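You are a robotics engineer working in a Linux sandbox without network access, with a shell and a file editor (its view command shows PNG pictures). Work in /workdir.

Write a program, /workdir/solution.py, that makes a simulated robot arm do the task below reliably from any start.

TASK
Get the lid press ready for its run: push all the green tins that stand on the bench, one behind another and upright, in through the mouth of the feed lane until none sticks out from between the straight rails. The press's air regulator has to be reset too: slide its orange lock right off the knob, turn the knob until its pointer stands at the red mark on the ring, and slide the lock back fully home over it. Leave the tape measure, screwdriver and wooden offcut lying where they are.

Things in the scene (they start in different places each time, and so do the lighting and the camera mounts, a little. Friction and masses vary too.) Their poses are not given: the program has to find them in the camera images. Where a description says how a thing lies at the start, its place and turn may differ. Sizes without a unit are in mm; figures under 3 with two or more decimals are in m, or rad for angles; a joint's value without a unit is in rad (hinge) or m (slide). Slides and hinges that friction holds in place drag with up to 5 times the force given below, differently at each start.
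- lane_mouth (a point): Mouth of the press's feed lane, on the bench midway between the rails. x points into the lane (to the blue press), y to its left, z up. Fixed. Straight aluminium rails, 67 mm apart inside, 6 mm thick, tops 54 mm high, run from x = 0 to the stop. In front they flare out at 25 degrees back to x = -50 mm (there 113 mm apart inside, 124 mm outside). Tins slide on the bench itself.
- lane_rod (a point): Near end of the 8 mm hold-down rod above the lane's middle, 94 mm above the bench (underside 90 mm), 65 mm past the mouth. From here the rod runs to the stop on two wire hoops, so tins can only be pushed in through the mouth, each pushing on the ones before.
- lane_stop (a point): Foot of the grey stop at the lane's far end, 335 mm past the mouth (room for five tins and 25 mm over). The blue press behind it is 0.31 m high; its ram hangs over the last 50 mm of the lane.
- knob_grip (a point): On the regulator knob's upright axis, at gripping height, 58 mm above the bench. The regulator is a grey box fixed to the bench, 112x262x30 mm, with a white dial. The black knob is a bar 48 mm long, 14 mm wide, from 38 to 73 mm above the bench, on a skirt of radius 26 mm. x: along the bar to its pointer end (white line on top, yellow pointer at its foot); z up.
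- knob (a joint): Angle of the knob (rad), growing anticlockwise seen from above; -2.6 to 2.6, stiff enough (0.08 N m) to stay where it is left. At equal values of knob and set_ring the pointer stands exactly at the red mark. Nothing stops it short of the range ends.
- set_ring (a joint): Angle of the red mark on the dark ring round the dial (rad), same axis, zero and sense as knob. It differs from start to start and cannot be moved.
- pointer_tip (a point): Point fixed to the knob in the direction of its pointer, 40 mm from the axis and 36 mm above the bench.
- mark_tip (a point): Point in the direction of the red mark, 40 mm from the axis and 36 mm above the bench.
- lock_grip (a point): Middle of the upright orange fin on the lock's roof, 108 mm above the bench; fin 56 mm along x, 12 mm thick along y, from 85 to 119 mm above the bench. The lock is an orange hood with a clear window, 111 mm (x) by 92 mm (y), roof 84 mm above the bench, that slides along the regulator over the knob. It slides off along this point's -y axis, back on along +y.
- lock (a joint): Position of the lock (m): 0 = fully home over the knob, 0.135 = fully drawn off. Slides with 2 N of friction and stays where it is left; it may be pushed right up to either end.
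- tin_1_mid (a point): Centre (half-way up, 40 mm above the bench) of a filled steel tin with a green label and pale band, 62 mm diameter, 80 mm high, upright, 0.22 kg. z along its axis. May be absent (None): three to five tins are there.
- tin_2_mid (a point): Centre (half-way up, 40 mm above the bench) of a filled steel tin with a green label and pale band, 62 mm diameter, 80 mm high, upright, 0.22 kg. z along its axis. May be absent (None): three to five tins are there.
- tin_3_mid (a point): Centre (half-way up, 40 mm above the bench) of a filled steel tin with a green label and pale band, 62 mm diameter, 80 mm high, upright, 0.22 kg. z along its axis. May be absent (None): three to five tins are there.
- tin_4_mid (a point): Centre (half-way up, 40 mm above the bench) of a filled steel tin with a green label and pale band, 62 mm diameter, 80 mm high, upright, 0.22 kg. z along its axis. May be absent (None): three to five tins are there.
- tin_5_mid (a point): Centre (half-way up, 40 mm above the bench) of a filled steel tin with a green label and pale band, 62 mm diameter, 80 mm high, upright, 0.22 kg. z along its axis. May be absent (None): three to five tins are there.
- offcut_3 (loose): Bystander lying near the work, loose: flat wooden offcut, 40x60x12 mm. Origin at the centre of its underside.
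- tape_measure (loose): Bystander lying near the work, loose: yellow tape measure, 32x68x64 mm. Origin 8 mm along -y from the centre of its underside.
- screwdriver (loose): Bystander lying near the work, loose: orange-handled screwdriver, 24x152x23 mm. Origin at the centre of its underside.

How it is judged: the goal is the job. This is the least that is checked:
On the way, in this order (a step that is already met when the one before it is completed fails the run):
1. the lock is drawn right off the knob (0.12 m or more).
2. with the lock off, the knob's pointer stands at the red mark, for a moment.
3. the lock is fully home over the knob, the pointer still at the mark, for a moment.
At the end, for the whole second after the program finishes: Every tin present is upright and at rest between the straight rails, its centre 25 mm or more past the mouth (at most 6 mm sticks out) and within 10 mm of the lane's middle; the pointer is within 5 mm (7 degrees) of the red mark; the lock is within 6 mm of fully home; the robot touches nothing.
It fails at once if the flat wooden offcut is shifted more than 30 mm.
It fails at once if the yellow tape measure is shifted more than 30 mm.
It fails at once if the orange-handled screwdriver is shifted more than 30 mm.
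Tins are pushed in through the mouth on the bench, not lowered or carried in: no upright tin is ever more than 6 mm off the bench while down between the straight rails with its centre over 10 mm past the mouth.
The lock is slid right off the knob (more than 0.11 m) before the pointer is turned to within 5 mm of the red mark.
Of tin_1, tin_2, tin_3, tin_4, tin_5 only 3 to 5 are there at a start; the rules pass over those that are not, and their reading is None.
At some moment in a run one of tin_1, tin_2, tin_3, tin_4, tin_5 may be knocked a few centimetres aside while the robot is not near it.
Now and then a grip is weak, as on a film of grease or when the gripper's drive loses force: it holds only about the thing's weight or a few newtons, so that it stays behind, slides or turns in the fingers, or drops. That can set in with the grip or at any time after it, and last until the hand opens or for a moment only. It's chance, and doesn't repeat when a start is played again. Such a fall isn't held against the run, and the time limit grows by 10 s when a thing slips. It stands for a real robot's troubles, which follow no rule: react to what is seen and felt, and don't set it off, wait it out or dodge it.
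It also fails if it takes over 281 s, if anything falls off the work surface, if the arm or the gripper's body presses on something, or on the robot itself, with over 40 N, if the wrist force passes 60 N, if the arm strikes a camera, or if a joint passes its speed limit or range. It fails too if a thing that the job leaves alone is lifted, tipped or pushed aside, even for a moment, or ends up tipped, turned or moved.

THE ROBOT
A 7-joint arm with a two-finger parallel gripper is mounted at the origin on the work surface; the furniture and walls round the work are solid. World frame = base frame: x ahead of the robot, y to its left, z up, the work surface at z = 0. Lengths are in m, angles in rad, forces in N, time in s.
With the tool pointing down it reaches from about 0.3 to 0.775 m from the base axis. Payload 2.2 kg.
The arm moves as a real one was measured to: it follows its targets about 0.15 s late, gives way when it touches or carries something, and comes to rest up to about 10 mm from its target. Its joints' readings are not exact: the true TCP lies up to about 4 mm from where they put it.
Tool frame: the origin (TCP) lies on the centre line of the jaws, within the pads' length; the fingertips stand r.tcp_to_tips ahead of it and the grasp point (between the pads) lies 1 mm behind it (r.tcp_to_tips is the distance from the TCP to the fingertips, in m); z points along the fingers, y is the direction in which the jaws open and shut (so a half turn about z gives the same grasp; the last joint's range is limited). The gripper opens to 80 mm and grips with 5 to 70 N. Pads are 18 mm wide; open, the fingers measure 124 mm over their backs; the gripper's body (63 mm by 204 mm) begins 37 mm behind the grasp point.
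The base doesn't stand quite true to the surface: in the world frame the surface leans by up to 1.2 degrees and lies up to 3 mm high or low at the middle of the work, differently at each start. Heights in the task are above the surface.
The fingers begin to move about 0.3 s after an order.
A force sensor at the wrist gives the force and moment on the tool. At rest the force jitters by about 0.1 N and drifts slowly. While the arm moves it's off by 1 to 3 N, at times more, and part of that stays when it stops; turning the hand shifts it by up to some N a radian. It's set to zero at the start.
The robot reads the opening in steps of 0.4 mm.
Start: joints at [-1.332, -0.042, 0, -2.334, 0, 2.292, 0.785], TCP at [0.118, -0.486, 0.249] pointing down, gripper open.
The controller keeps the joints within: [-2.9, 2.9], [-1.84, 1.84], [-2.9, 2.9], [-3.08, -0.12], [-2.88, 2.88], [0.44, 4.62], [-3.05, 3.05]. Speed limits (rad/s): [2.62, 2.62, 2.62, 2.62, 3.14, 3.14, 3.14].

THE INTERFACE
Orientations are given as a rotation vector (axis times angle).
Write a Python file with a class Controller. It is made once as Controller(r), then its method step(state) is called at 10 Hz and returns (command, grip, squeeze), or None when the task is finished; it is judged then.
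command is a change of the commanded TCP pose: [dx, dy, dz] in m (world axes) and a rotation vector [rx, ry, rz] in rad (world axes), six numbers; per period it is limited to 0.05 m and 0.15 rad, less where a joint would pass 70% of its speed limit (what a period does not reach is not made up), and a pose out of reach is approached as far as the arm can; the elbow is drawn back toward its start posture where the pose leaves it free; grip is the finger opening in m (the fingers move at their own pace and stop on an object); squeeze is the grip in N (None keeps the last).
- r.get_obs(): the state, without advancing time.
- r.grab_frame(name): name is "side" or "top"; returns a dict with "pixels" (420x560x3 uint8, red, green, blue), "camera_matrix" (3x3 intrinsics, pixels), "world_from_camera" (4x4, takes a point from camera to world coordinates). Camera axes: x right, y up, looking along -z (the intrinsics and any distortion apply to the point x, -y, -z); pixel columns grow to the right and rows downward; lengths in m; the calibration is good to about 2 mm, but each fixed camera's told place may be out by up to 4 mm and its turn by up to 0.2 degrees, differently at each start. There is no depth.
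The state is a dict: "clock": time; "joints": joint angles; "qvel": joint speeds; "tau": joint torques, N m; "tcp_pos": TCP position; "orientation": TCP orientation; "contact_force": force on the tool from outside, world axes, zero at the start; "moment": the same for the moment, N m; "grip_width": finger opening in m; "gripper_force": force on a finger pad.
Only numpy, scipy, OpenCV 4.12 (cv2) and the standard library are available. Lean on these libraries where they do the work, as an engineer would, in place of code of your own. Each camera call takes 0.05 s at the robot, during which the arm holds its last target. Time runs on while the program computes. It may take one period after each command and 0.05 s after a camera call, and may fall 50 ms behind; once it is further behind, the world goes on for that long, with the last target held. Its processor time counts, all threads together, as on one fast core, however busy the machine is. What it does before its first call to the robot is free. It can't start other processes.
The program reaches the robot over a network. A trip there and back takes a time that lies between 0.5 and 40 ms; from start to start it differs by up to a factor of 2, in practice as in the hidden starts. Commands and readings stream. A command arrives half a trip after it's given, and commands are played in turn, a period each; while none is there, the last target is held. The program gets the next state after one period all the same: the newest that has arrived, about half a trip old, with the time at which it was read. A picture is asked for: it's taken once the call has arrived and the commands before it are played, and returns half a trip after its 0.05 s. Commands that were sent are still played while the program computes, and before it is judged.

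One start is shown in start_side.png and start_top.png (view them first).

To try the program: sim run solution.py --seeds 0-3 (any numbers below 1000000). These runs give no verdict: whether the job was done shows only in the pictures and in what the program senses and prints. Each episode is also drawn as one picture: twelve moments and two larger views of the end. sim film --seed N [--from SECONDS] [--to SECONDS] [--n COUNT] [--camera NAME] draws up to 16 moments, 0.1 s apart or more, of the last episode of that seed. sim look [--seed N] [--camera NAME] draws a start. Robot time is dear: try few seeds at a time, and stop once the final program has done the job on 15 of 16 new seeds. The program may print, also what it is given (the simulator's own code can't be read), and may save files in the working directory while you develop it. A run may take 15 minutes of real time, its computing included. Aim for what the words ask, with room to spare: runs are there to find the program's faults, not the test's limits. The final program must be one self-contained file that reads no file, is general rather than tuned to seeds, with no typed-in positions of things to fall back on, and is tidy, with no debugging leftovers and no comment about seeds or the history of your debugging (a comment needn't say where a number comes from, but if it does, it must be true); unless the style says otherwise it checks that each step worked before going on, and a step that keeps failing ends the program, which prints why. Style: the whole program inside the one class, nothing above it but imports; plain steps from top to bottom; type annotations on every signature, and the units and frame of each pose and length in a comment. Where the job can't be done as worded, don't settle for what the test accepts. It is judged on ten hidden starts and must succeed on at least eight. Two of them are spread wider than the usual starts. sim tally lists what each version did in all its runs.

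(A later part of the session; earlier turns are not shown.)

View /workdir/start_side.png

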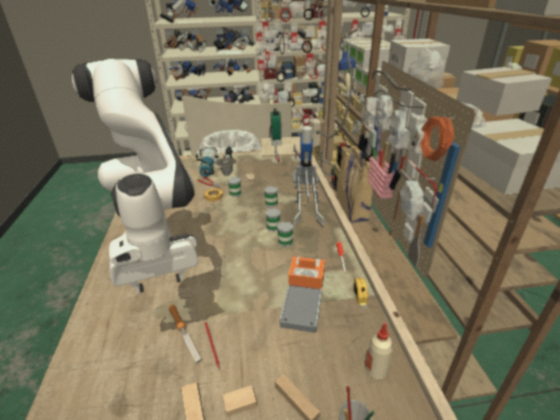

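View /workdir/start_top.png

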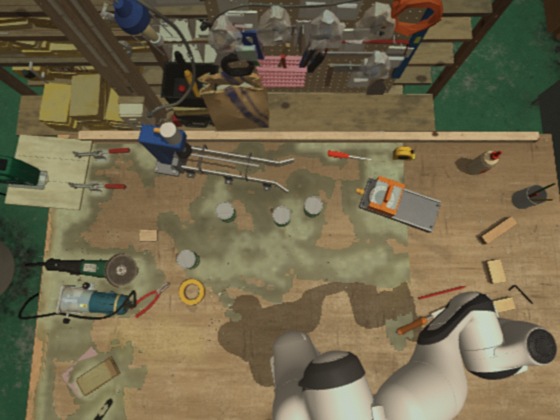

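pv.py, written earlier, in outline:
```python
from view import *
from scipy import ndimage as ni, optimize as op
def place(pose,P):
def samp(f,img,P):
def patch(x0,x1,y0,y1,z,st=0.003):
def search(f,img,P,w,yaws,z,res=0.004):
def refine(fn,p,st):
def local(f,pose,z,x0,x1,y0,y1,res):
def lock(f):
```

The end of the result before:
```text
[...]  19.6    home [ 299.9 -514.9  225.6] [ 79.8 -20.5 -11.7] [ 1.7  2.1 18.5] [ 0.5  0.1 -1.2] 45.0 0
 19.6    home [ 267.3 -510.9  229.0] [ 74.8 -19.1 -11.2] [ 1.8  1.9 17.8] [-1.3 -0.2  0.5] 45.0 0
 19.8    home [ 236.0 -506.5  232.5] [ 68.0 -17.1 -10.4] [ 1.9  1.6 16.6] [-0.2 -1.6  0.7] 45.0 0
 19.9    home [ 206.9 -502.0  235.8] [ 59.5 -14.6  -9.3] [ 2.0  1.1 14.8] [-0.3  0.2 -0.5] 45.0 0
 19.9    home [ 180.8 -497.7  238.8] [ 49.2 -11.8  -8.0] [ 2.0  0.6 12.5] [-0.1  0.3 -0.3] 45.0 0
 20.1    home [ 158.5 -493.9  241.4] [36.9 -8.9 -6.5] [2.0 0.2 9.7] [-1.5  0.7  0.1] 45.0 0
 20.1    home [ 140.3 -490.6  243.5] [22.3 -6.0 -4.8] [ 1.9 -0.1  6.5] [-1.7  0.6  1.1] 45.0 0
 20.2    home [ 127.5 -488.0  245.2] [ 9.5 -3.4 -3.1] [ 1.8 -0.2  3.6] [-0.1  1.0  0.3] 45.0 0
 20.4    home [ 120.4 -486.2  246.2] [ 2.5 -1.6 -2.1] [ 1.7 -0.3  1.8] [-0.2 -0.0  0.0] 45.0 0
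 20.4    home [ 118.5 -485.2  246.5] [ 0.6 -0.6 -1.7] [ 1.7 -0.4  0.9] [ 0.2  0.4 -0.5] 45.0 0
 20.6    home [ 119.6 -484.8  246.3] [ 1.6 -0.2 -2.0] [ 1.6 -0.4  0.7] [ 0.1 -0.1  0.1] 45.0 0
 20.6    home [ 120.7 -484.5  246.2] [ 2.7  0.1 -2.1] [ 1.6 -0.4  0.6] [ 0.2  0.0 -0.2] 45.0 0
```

```bash
cd /workdir; cat > dv.py <<'E'
from pv import *
import glob
o=[]
for fn in sorted(glob.glob('exp/e*.pkl')):
    _,pics=pickle.load(open(fn,'rb')); q=pics[0]['q']; d=pics[1]
    o.append(np.hstack([local(avg(d,n),q,z,-.07,.07,-.07,.07,.0003) for n,z in(('top',.034),('top',.073),('side',.034),('side',.073))]))
cv2.imwrite('a.png',np.vstack(o))
E
python3 dv.py
```

View /workdir/a.png

View /workdir/pics/film_18_0.png

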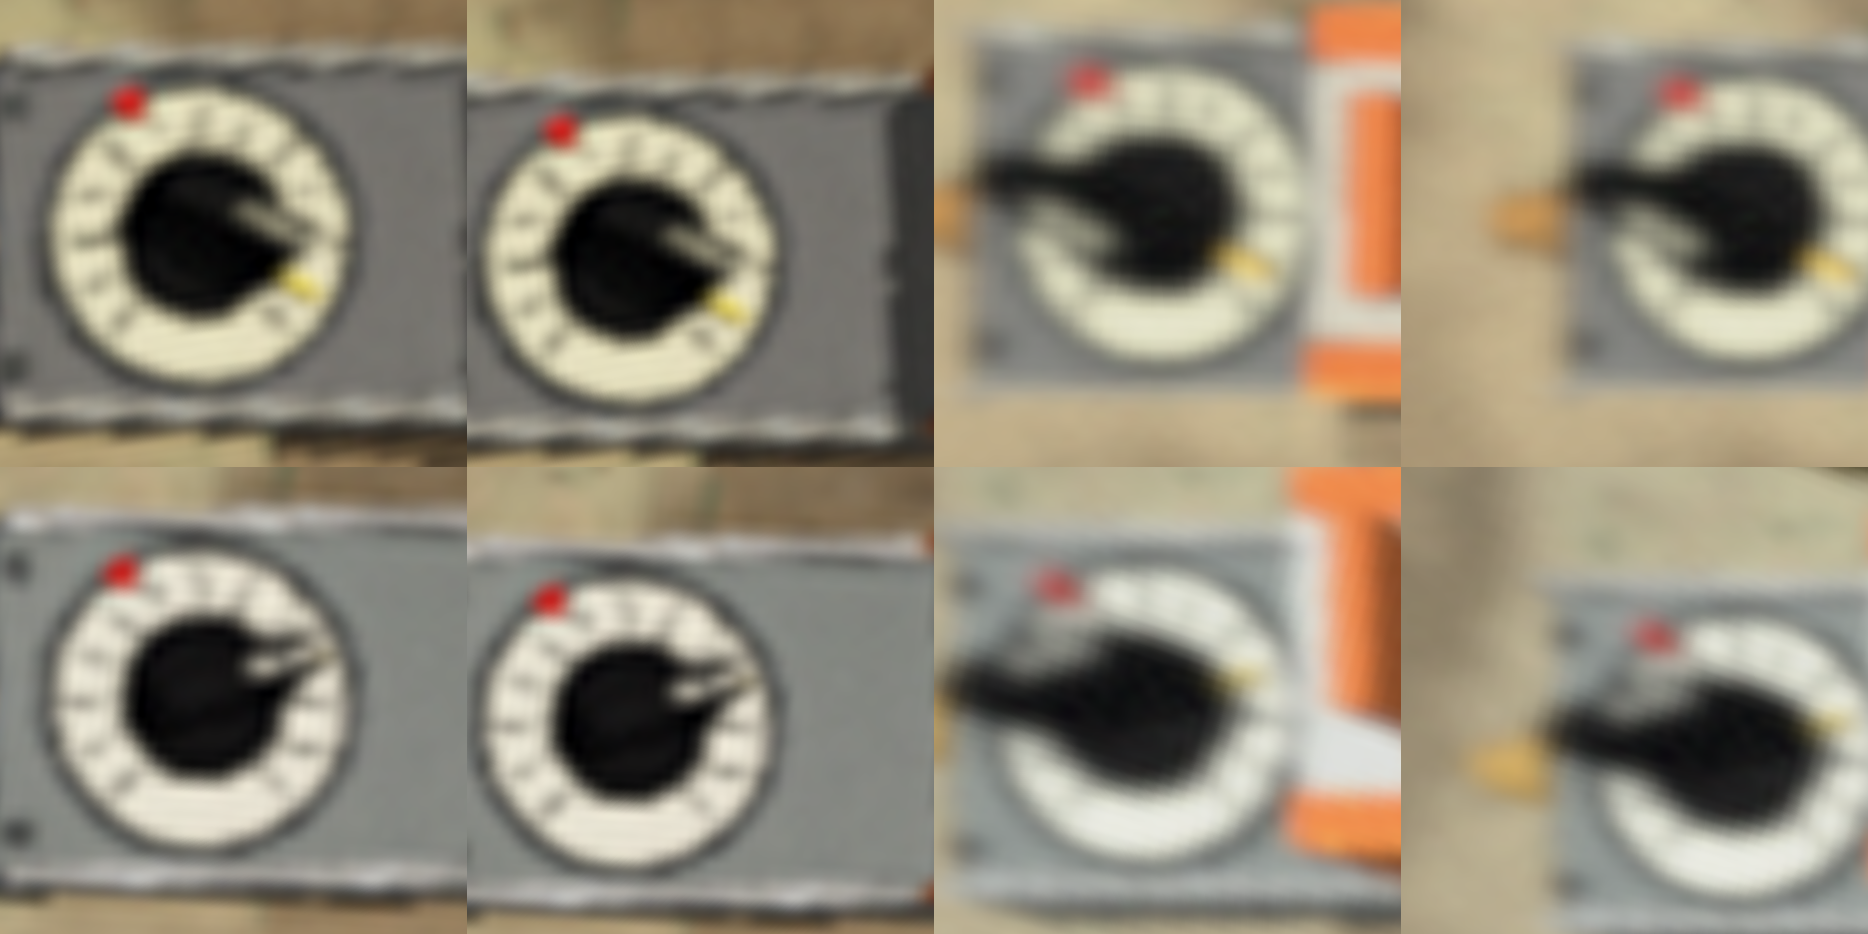

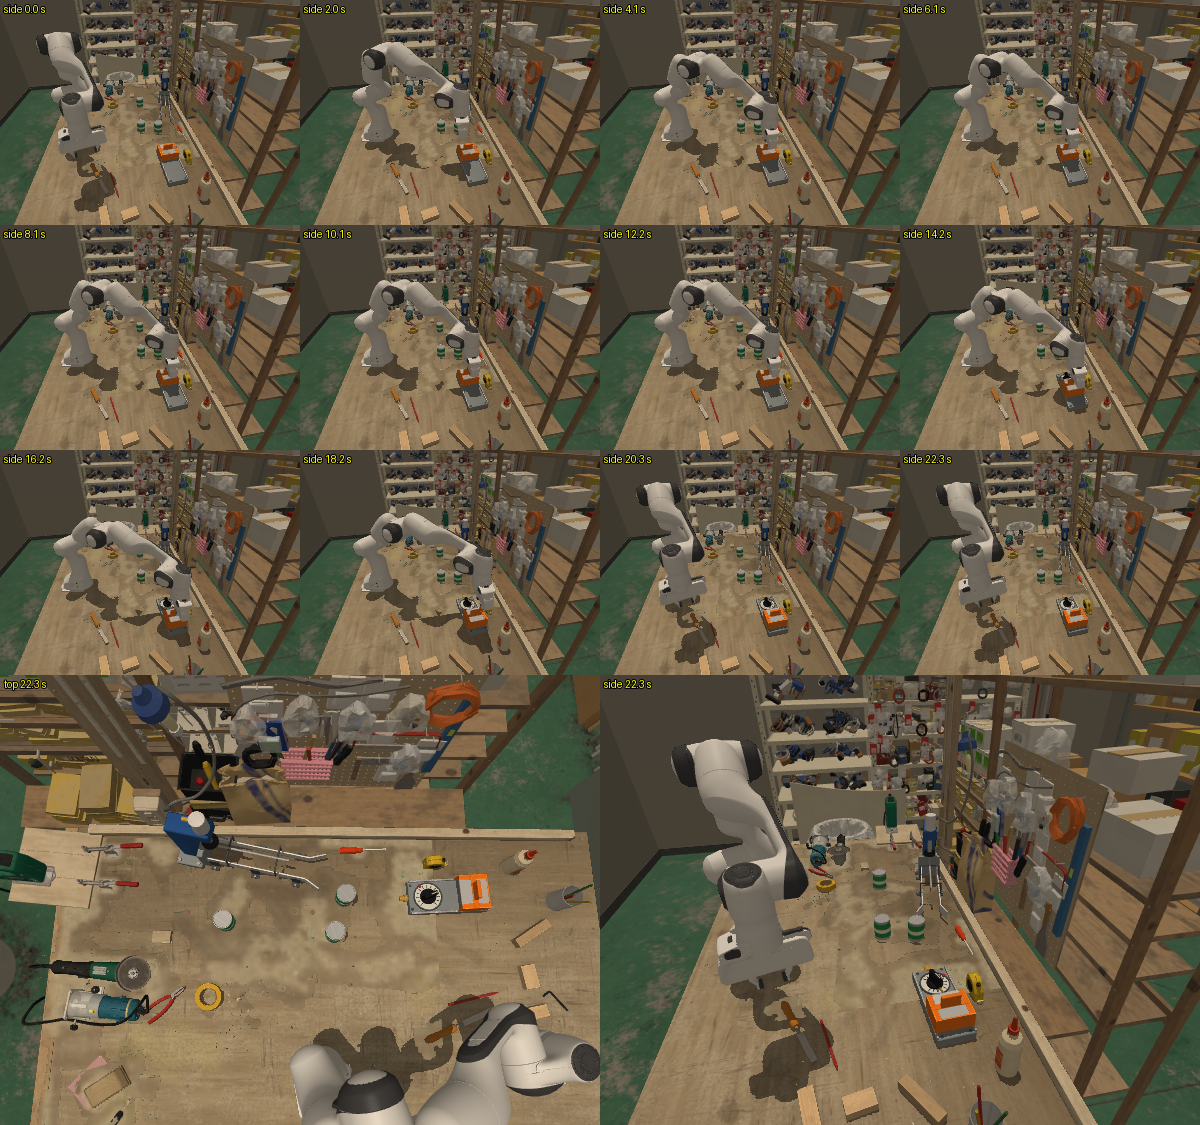

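```bash
cd /workdir; python3 - <<'E'
from pv import *
np.set_printoptions(precision=3,suppress=True)
def ray(f,uv):
    K=f['camera_matrix'];T=f['world_from_camera']; return T[:3,3],T[:3,:3]@np.array([(uv[0]-K[0,2])/K[0,0],-(uv[1]-K[1,2])/K[1,1],-1])
for k in (0,1,10,14):
    d=load(k)
im=ortho(avg(load(10),'top'),0.0,0.1,0.85,-0.85,0.75,0.001)
for x in np.arange(0.1,0.85,.1): cv2.putText(im,'%.1f'%x,(0,int((.85-x)/.001)),0,.5,(0,255,255))
for y in np.arange(-.8,0.75,.1): cv2.putText(im,'|%.1f'%y,(int((.75-y)/.001),15),0,.5,(0,255,255))
cv2.imwrite('a.png',im)
d=load(1)
for top,side in (((60+431,70+80),(100+283,100+218)),):
    (a,u),(b,v)=ray(d['top'][0],top),ray(d['side'][0],side)
    t=np.linalg.lstsq(np.c_[u,-v],b-a,rcond=None)[0]; print(a+u*t[0],b+v*t[1])
log,_=pickle.load(open('exp/e00.pkl','rb'))
for t,p,y,s in log[::4]:
    if t in('probe','slide','close'): print(t,s['contact_force'],s['moment'])
E
```

View /workdir/a.png

```text
[ 0.655 -0.62   0.158] [ 0.666 -0.621  0.162]
probe [0.495 2.008 0.277] [0.024 0.008 0.026]
probe [0.556 1.423 0.053] [0.022 0.004 0.028]
probe [ 1.04   1.529 -0.282] [0.015 0.003 0.023]
probe [0.918 1.647 0.468] [0.018 0.001 0.029]
probe [0.146 2.125 0.053] [0.016 0.005 0.025]
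probe [-1.552  3.362  5.859] [ 0.235  0.53  -0.061]
probe [-2.438  4.411 10.819] [ 0.262  0.768 -0.093]
close [0.638 1.7   0.163] [0.044 0.031 0.026]
close [-1.899  0.751  2.151] [-0.231  0.602  0.409]
close [-0.39   2.417  1.503] [0.343 0.241 0.14 ]
slide [-0.387  2.326  1.627] [0.342 0.24  0.13 ]
slide [ 3.579  8.862 -0.909] [ 1.442 -0.434  0.096]
slide [ 6.342  9.215 -3.839] [ 1.59  -0.952  0.091]
slide [ 5.603  9.247 -3.95 ] [ 1.594 -0.962  0.096]
slide [ 5.672  8.204 -4.177] [ 1.573 -0.951  0.102]
slide [ 6.105  9.351 -5.013] [ 1.567 -0.941  0.106]
slide [ 5.601  8.736 -2.922] [ 1.549 -0.941  0.108]
slide [ 5.571  8.682 -3.625] [ 1.543 -0.927  0.113]
slide [ 5.261  9.399 -3.589] [ 1.521 -0.921  0.116]
slide [ 4.89   8.888 -3.393] [ 1.506 -0.916  0.124]
slide [ 3.973 17.822 -1.709] [ 2.779 -0.783  0.084]
slide [ 3.551 24.127 -0.965] [ 3.855 -0.802  0.055]
```

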